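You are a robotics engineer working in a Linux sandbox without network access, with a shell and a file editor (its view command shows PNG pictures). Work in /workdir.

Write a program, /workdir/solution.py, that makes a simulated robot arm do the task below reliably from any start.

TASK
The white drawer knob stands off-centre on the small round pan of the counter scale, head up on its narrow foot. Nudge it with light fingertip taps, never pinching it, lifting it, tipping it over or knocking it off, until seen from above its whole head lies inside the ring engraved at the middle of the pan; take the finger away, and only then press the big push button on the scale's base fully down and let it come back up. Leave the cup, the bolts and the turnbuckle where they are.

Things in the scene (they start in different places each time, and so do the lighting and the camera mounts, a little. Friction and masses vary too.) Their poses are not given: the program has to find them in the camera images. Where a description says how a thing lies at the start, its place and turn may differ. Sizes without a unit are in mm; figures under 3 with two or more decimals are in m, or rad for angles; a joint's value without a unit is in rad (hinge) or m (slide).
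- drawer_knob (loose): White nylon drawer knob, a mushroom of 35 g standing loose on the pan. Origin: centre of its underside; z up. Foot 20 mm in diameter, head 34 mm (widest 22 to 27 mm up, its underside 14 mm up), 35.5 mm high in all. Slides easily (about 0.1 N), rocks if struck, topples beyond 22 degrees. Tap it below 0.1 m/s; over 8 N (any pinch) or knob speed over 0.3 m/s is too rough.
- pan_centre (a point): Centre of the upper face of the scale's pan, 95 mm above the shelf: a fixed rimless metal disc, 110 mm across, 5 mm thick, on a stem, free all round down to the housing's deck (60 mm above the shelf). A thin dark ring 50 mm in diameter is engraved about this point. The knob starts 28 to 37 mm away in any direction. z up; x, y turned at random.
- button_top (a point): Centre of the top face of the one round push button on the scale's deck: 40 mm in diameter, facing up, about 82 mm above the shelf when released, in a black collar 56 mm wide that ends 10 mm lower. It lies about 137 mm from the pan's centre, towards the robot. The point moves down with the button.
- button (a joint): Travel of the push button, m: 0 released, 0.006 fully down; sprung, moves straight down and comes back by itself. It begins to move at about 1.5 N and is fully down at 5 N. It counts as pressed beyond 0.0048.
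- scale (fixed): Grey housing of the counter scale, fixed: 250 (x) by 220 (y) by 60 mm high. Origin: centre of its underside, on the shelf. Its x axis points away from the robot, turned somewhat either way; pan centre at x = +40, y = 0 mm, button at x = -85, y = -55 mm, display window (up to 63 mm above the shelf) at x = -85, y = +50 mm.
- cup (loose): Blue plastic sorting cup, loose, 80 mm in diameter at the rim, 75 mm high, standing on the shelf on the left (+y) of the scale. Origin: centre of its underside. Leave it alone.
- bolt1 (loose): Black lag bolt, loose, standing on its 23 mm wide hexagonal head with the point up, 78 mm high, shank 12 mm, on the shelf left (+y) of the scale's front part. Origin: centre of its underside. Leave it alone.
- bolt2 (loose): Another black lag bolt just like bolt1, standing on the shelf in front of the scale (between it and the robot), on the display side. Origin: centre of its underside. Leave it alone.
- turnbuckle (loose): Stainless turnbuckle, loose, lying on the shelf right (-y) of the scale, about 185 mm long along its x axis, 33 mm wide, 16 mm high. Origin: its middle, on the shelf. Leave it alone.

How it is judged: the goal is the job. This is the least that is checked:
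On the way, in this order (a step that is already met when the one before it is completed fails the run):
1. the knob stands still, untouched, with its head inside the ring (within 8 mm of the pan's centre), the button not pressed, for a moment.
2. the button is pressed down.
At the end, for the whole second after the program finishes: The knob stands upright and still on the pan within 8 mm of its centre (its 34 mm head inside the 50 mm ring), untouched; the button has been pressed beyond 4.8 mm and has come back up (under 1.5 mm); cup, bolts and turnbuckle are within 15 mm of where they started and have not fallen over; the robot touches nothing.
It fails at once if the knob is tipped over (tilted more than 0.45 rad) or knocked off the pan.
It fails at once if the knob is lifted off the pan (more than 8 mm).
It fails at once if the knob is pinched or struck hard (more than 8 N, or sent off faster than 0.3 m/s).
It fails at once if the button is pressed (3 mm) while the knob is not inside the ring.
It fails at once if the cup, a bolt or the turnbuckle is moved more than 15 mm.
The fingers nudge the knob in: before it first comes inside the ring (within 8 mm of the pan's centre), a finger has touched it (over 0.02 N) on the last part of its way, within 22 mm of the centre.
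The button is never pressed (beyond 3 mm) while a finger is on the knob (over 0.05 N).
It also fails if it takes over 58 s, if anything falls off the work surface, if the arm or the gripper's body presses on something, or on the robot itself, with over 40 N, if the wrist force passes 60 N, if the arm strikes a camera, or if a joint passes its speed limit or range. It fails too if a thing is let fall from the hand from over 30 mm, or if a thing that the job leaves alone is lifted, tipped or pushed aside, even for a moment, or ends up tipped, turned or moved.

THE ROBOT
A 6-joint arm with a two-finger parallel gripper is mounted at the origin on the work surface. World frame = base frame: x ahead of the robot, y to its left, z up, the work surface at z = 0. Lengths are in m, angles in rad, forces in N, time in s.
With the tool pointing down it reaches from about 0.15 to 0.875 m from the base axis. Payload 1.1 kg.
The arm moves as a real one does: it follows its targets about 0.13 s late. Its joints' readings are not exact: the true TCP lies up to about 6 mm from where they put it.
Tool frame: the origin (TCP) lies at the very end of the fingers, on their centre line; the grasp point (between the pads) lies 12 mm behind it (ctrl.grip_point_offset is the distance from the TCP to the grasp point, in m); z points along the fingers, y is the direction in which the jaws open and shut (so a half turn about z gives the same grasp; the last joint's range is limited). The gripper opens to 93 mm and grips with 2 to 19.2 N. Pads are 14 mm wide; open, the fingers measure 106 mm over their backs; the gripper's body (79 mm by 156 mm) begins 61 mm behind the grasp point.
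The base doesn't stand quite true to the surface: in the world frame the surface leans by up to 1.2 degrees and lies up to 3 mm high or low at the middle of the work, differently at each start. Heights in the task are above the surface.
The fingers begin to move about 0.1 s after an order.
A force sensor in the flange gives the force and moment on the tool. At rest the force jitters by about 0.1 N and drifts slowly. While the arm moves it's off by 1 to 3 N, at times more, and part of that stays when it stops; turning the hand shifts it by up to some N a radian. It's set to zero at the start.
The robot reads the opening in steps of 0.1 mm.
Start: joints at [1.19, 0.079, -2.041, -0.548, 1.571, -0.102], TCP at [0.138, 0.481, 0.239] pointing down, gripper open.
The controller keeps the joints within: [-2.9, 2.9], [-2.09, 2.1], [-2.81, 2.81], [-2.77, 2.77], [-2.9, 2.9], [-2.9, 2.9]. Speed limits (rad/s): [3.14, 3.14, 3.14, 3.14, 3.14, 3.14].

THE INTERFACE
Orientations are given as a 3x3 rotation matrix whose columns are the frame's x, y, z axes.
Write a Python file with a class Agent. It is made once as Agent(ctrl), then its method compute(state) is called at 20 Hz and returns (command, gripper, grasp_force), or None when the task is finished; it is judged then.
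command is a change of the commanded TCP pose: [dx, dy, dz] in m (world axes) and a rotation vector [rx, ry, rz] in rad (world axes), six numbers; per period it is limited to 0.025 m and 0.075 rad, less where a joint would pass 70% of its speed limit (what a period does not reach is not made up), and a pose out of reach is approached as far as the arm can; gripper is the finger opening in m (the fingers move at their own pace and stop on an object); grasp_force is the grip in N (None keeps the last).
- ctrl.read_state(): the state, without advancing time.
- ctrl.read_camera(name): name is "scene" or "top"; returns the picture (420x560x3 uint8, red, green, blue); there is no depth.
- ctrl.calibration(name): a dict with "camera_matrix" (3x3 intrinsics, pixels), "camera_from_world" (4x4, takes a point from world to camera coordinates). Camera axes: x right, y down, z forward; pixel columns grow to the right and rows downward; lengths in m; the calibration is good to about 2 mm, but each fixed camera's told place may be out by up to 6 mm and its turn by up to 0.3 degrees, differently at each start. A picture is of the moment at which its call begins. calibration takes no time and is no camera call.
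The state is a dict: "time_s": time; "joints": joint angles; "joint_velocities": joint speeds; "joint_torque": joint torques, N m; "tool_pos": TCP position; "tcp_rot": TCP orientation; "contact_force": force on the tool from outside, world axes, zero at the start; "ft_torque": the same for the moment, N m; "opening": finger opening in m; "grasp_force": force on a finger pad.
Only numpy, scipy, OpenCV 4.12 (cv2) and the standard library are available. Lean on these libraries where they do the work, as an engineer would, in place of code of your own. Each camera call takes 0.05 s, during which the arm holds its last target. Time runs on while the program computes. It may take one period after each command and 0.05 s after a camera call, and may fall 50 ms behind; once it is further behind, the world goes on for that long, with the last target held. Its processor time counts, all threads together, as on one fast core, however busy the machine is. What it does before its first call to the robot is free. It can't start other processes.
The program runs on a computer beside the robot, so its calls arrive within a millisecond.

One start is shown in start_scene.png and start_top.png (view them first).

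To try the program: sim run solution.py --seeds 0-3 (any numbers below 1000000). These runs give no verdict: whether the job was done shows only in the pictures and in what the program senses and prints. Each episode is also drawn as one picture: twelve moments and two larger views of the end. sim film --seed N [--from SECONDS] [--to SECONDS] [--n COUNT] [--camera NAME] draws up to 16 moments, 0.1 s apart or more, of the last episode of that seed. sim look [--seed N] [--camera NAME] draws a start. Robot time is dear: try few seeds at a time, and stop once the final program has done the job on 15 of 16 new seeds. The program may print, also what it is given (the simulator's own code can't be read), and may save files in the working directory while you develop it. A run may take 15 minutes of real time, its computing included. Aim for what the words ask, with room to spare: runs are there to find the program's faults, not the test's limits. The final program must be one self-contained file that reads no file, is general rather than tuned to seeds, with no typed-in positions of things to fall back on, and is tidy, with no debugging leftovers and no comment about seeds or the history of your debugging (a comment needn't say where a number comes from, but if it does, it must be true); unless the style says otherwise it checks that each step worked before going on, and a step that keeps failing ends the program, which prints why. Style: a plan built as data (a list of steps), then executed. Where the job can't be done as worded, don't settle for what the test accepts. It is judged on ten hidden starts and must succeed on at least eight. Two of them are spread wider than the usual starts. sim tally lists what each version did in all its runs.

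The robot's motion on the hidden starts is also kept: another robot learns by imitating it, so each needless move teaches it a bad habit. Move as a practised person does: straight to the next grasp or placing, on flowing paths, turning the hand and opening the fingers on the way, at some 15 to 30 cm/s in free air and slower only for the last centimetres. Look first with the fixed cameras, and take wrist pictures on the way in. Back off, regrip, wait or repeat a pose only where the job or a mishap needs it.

View /workdir/start_scene.png

View /workdir/start_top.png

```bash
cd /workdir; ls -la; sim --help; sim run --help; sim look --help; sim film --help; nproc; python3 -V
```

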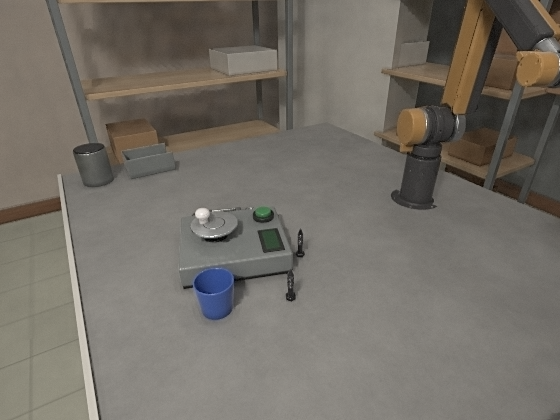

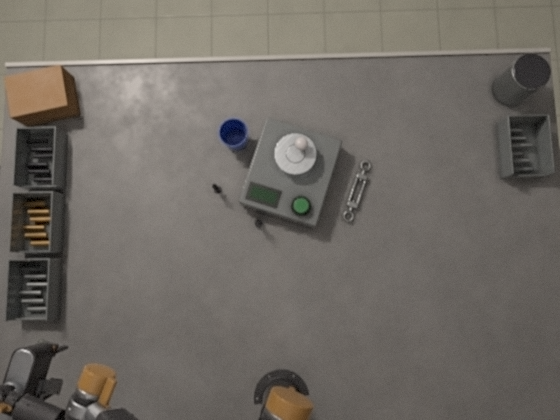

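```text
total 576
drwxr-xr-x  3 agent agent   4096 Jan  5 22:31 .
drwxr-xr-x 23 root  root    4096 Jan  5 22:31 ..
drwxr-xr-x  2 agent agent   4096 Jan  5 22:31 pics
-rw-r--r--  1 agent agent 281244 Jan  1  1970 start_scene.png
-rw-r--r--  1 agent agent 291488 Jan  1  1970 start_top.png
usage: sim [-h] {run,look,film,tally} ...

positional arguments:
  {run,look,film,tally}

options:
  -h, --help            show this help message and exit
usage: sim run [-h] [--seeds SEEDS] [--film] program

positional arguments:
  program

options:
  -h, --help     show this help message and exit
  --seeds SEEDS
  --film
usage: sim look [-h] [--seed SEED] [--camera CAMERA]

options:
  -h, --help       show this help message and exit
  --seed SEED
  --camera CAMERA
usage: sim film [-h] [--seed SEED] [--from START] [--to STOP] [--n N]
                [--camera CAMERA]

options:
  -h, --help       show this help message and exit
  --seed SEED
  --from START
  --to STOP
  --n N
  --camera CAMERA
4
Python 3.13.15
```

```bash
cd /workdir; mkdir -p data; cat > grab.py <<'E'
import numpy as np, pickle, time, os
class Agent:
    def __init__(s, c): s.c=c
    def compute(s, st):
        c=s.c
        d={'st':st,'cal':{n:c.calibration(n) for n in('scene','top')},'im':{n:[c.read_camera(n) for _ in range(3)] for n in('scene','top')}}
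        k=len([f for f in os.listdir('data') if f.startswith('g')])
        pickle.dump(d,open('data/g%d.pkl'%(time.time_ns()//1000),'wb'))
        np.set_printoptions(precision=4,suppress=True)
        if k==0: print(st,d['cal'],[a for a in dir(c) if a[0]!='_'],c.grip_point_offset)
        return None
E
time sim run grab.py --seeds 0-7; ls data pics; sim look --seed 9; sim tally
```

```text
seed 0: ran (1.6 s)
  peaks (forces smoothed over 0.04 s; joint_speed as a share of its limit): {'wrist_N': 0.04, 'joint_speed': 0.0}
seed 1: ran (1.6 s)
  peaks (forces smoothed over 0.04 s; joint_speed as a share of its limit): {'wrist_N': 0.05, 'joint_speed': 0.0}
  printed:
    {'time_s': 0.0, 'joints': array([ 1.1897,  0.0789, -2.0417, -0.5476,  1.5708, -0.1023]), 'joint_velocities': array([-0.0009, -0.004 , -0.0011,  0.0013,  0.0017,  0.001 ]), 'joint_torque': array([ -0.1522, -12.2827,   8.5893,  -1.6829,   0.0086,   0.0181]), 'tool_pos': array([0.1373, 0.4801, 0.2377]), 'tcp_rot': array([[ 0.2752,  0.9614, -0.0008],
           [ 0.9614, -0.2752, -0.0021],
           [-0.0022, -0.0002, -1.    ]]), 'contact_force': array([0., 0., 0.]), 'ft_torque': array([0.0127, 0.0085, 0.0048]), 'grasp_force': 0.0, 'opening': 0.093148} {'scene': {'camera_matrix': array([[359.8778,   0.    , 284.4629],
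           [  0.    , 359.8778, 213.6727],
           [  0.    ,   0.    ,   1.    ]]), 'camera_from_world': array([[-0.8724,  0.4883,  0.0202,  0.4147],
           [ 0.2491,  0.4798, -0.8413, -0.065 ],
           [-0.4205, -0.7289, -0.5402,  1.1206],
           [ 0.    ,  0.    ,  0.    ,  1.    ]])}, 'top': {'camera_matrix': array([[437.5113,   0.    , 279.3453],
           [  0.    , 437.5113, 213.0154],
           [  0.    ,   0.    ,   1.    ]]), 'camera_from_world': array([[-0.02  , -0.9998, -0.0023,  0.0059],
           [-0.9906,  0.0201, -0.1354,  0.4957],
           [ 0.1354, -0.0004, -0.9908,  1.1803],
           [ 0.    ,  0.    ,  0.    ,  1.    ]])}} ['Unreachable', 'calibration', 'grip_point_offset', 'read_camera', 'read_state'] 0.0115
seed 2: ran (1.6 s)
  peaks (forces smoothed over 0.04 s; joint_speed as a share of its limit): {'wrist_N': 0.02, 'joint_speed': 0.0}
seed 3: ran (1.6 s)
  peaks (forces smoothed over 0.04 s; joint_speed as a share of its limit): {'wrist_N': 0.05, 'joint_speed': 0.0}
seed 4: ran (1.6 s)
  peaks (forces smoothed over 0.04 s; joint_speed as a share of its limit): {'wrist_N': 0.04, 'joint_speed': 0.0}
seed 5: ran (1.6 s)
  peaks (forces smoothed over 0.04 s; joint_speed as a share of its limit): {'wrist_N': 0.03, 'joint_speed': 0.0}
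seed 6: ran (1.6 s)
  peaks (forces smoothed over 0.04 s; joint_speed as a share of its limit): {'wrist_N': 0.01, 'joint_speed': 0.0}
seed 7: ran (1.6 s)
  peaks (forces smoothed over 0.04 s; joint_speed as a share of its limit): {'wrist_N': 0.04, 'joint_speed': 0.0}
8 run
data:
g1799188463601388.pkl
g1799188463620464.pkl
g1799188463681579.pkl
g1799188463760383.pkl
g1799188466103075.pkl
g1799188466139992.pkl
g1799188466285716.pkl
g1799188466364516.pkl

pics:
picture: /workdir/pics/look_1.png
version 1, grab.py: 8 runs, on seeds 0-7; peak wrist force 0 N, highest fall 0 mm, largest shift of a thing to be left alone 0 mm
The program as it stands hasn't run.

real	0m5.657s
user	0m0.027s
sys	0m0.000s
```

```bash
cd /workdir; cat > v.py <<'E'
import pickle,glob,cv2,numpy as np
fs=sorted(glob.glob('data/g*.pkl'))
D=[pickle.load(open(f,'rb')) for f in fs]
for n in('top','scene'):
    ims=[d['im'][n][0][...,::-1] for d in D]
    cv2.imwrite(f'pics/all_{n}.png',np.vstack([np.hstack(ims[i:i+3]+[ims[0]*0]*(3-len(ims[i:i+3]))) for i in range(0,len(ims),3)]))
for d in D:
    for n in('top','scene'):
        T=d['cal'][n]['camera_from_world'];print(n,np.round(-T[:3,:3].T@T[:3,3],3),d['cal'][n]['camera_matrix'][0,0],np.std(d['im'][n][0].astype(float)-d['im'][n][1])/1.414)
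E
python3 v.py
```

View /workdir/pics/all_top.png

View /workdir/pics/all_scene.png

```text
top [ 0.331 -0.004  1.237] 437.5112531745784 2.0888164652585672
scene [0.849 0.646 0.542] 359.8778390125644 1.5587077016683046
top [ 0.311 -0.012  1.235] 437.5112531745784 2.210847095475264
scene [0.844 0.654 0.583] 359.8778390125644 1.587562630095204
top [ 0.318 -0.005  1.238] 437.5112531745784 2.1397565256493425
scene [0.855 0.665 0.583] 359.8778390125644 1.528277435334853
top [ 0.329 -0.029  1.215] 437.5112531745784 2.1252296455465607
scene [0.838 0.66  0.598] 359.8778390125644 1.5500420496832141
top [ 0.366 -0.023  1.232] 437.5112531745784 2.1845640956742027
scene [0.847 0.659 0.58 ] 359.8778390125644 1.6436249270081769
top [ 0.327 -0.014  1.242] 437.5112531745784 2.1687737415701926
scene [0.86  0.684 0.57 ] 359.8778390125644 1.6826936483667896
top [ 0.321 -0.014  1.224] 437.5112531745784 2.1713365991494653
scene [0.844 0.644 0.584] 359.8778390125644 1.5795977471207743
top [ 0.296 -0.034  1.217] 437.5112531745784 2.1927319939326866
scene [0.826 0.64  0.564] 359.8778390125644 1.5385262382045077
```

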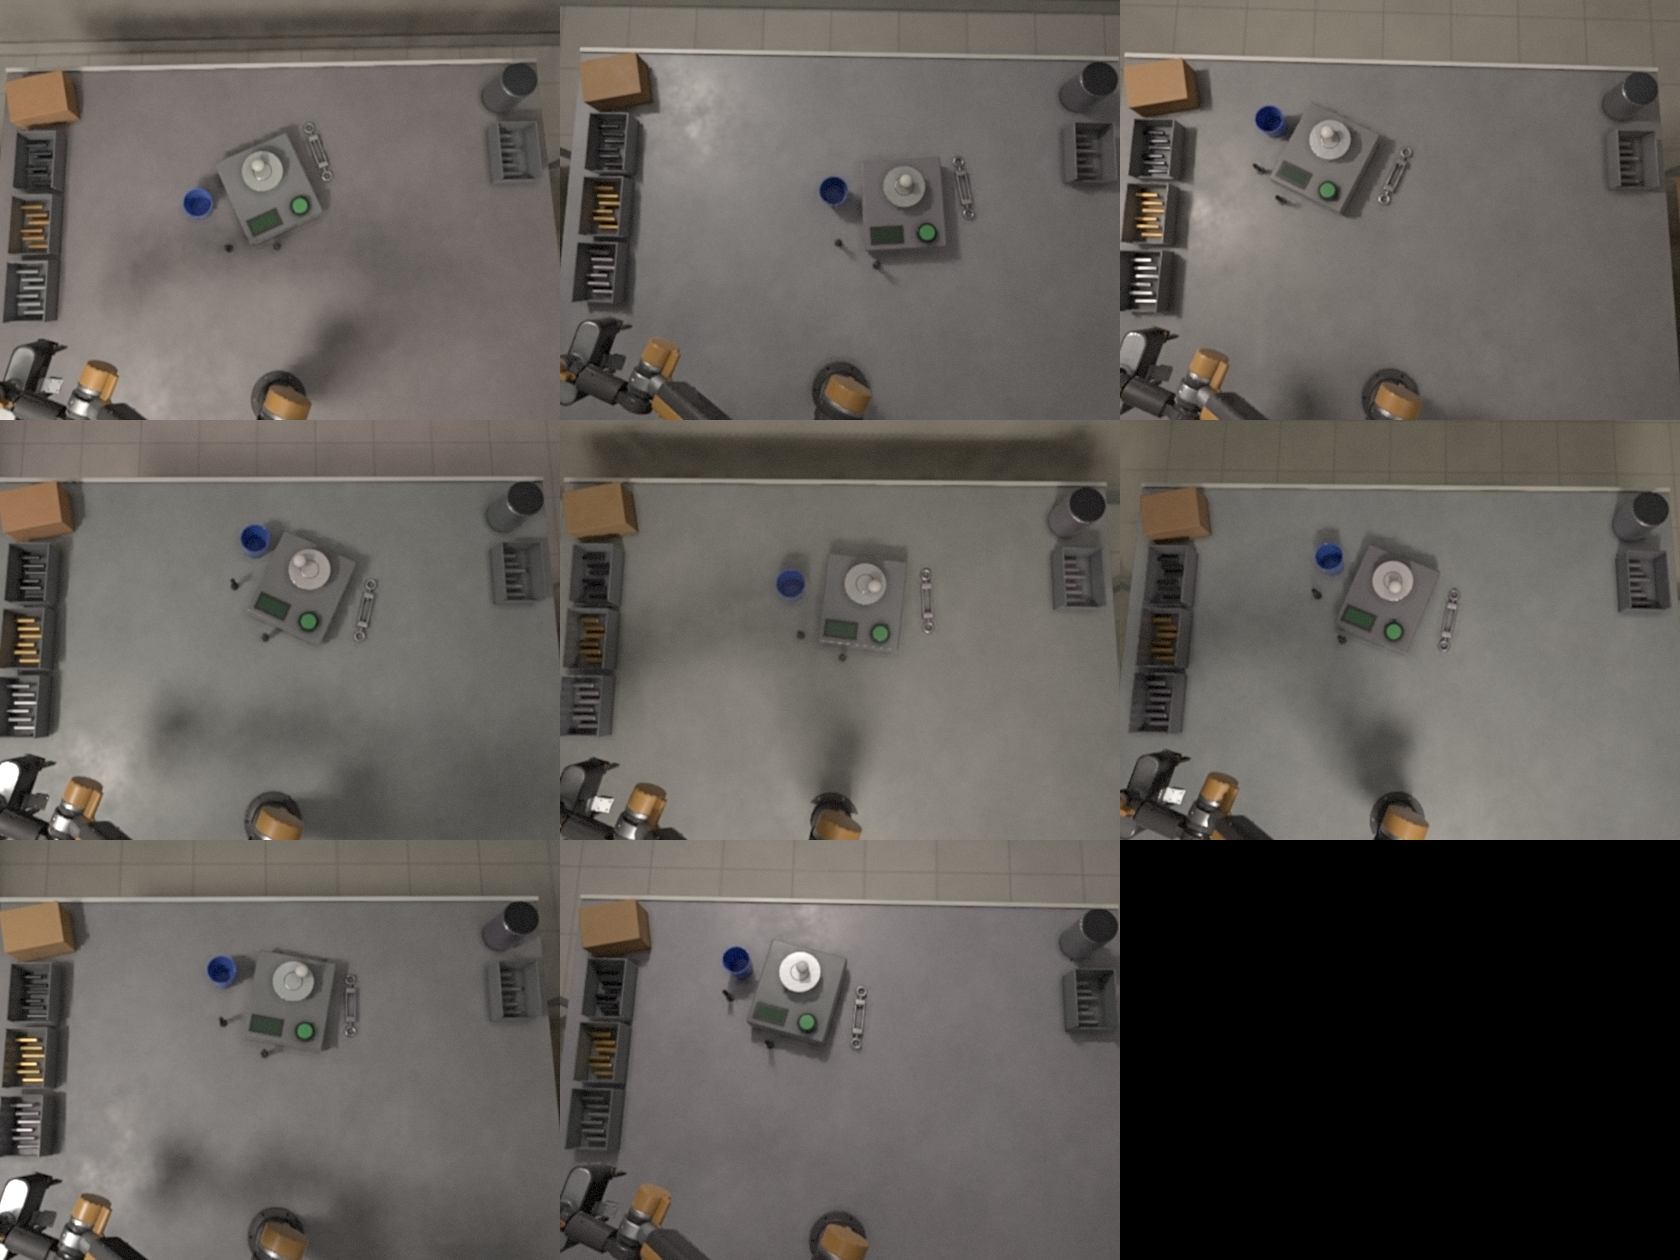

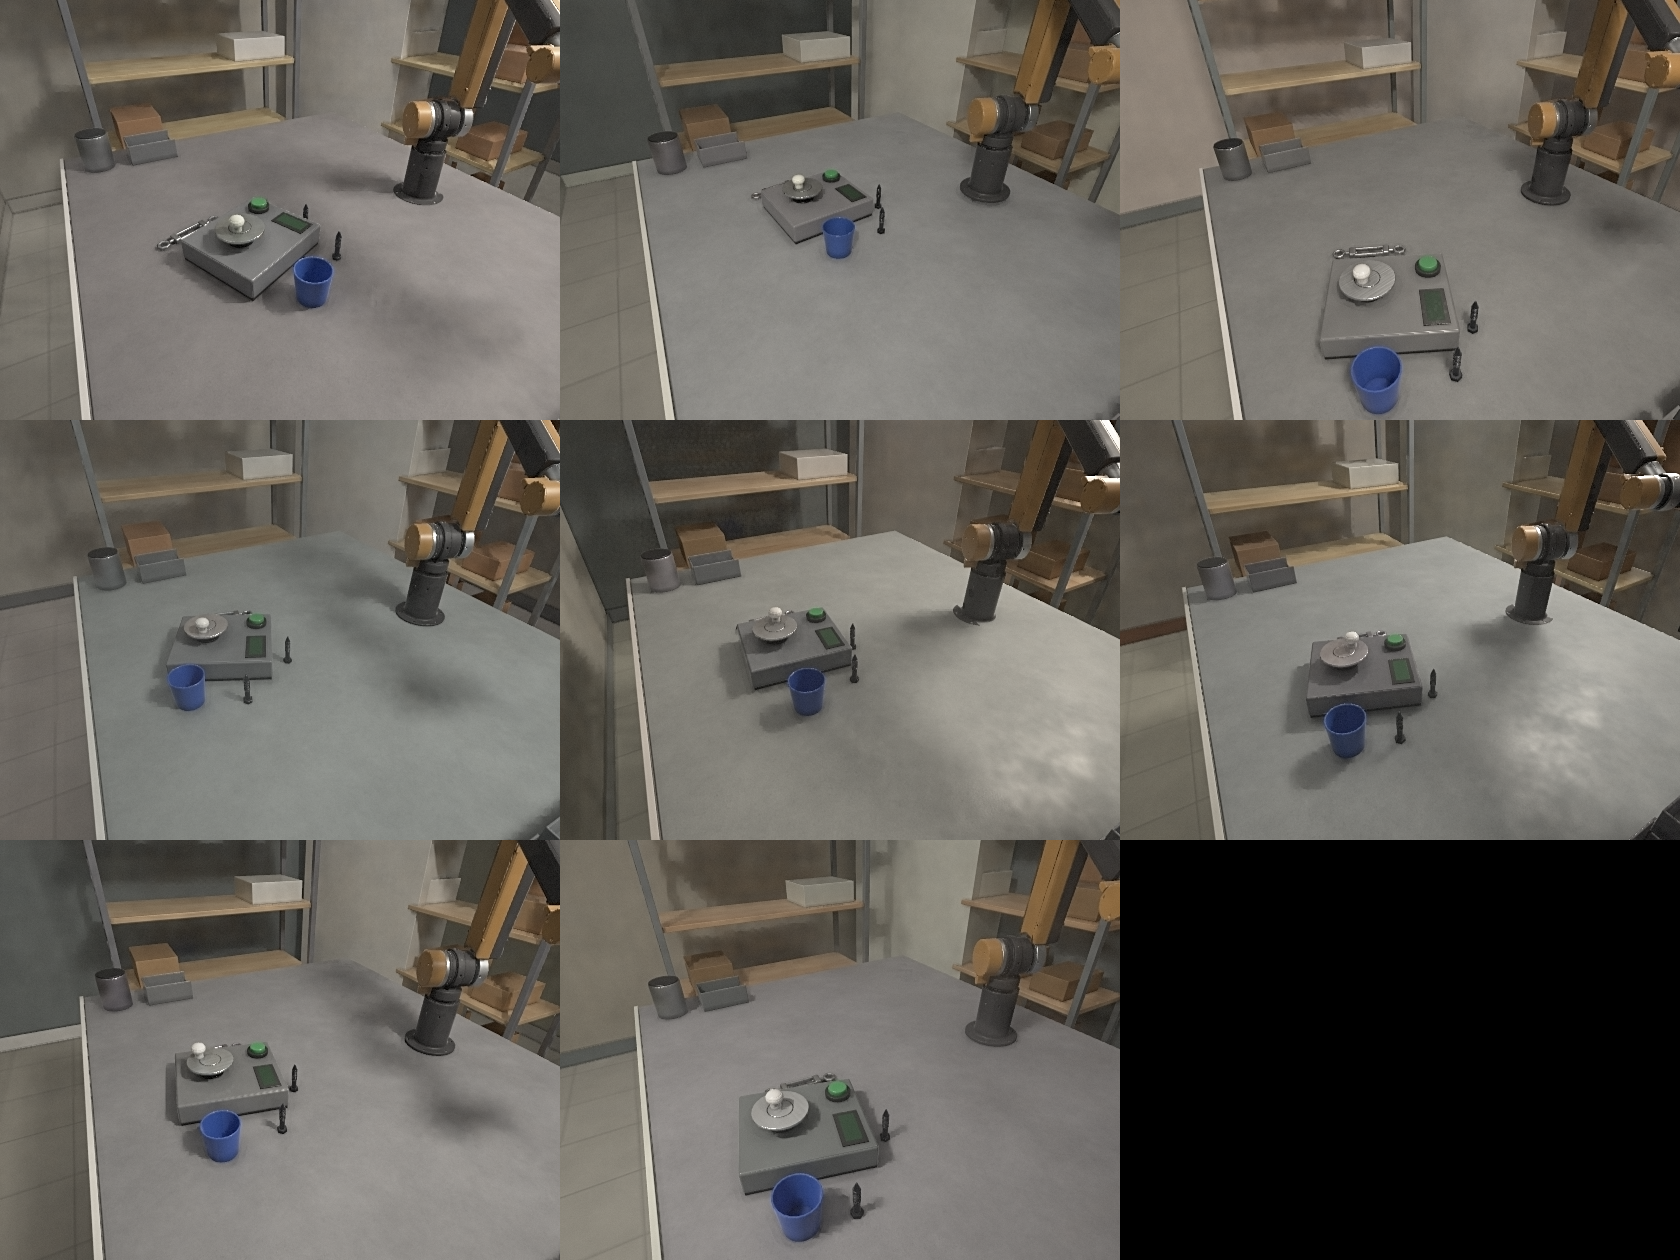

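```bash
cd /workdir; cat > v2.py <<'E'
import pickle,glob,cv2,numpy as np
fs=sorted(glob.glob('data/g*.pkl'))
D=[pickle.load(open(f,'rb')) for f in fs]
top=[(262,170),(344,187),(210,139),(310,149),(305,163),(273,160),(293,141),(240,131)]
sc=[(240,231),(240,188),(246,281),(205,207),(214,207),(224,233),(210,220),(220,270)]
rows=[]
for g in (0,4):
  for n,P,r in(('top',top,32),('scene',sc,32)):
    rows.append(np.hstack([cv2.resize(np.mean(D[i]['im'][n],0).astype(np.uint8)[P[i][1]-r:P[i][1]+r,P[i][0]-r:P[i][0]+r,::-1],None,fx=6,fy=6,interpolation=cv2.INTER_CUBIC) for i in range(g,g+4)]))
cv2.imwrite('pics/z.png',np.vstack(rows))
E
python3 v2.py
```

View /workdir/pics/z.png

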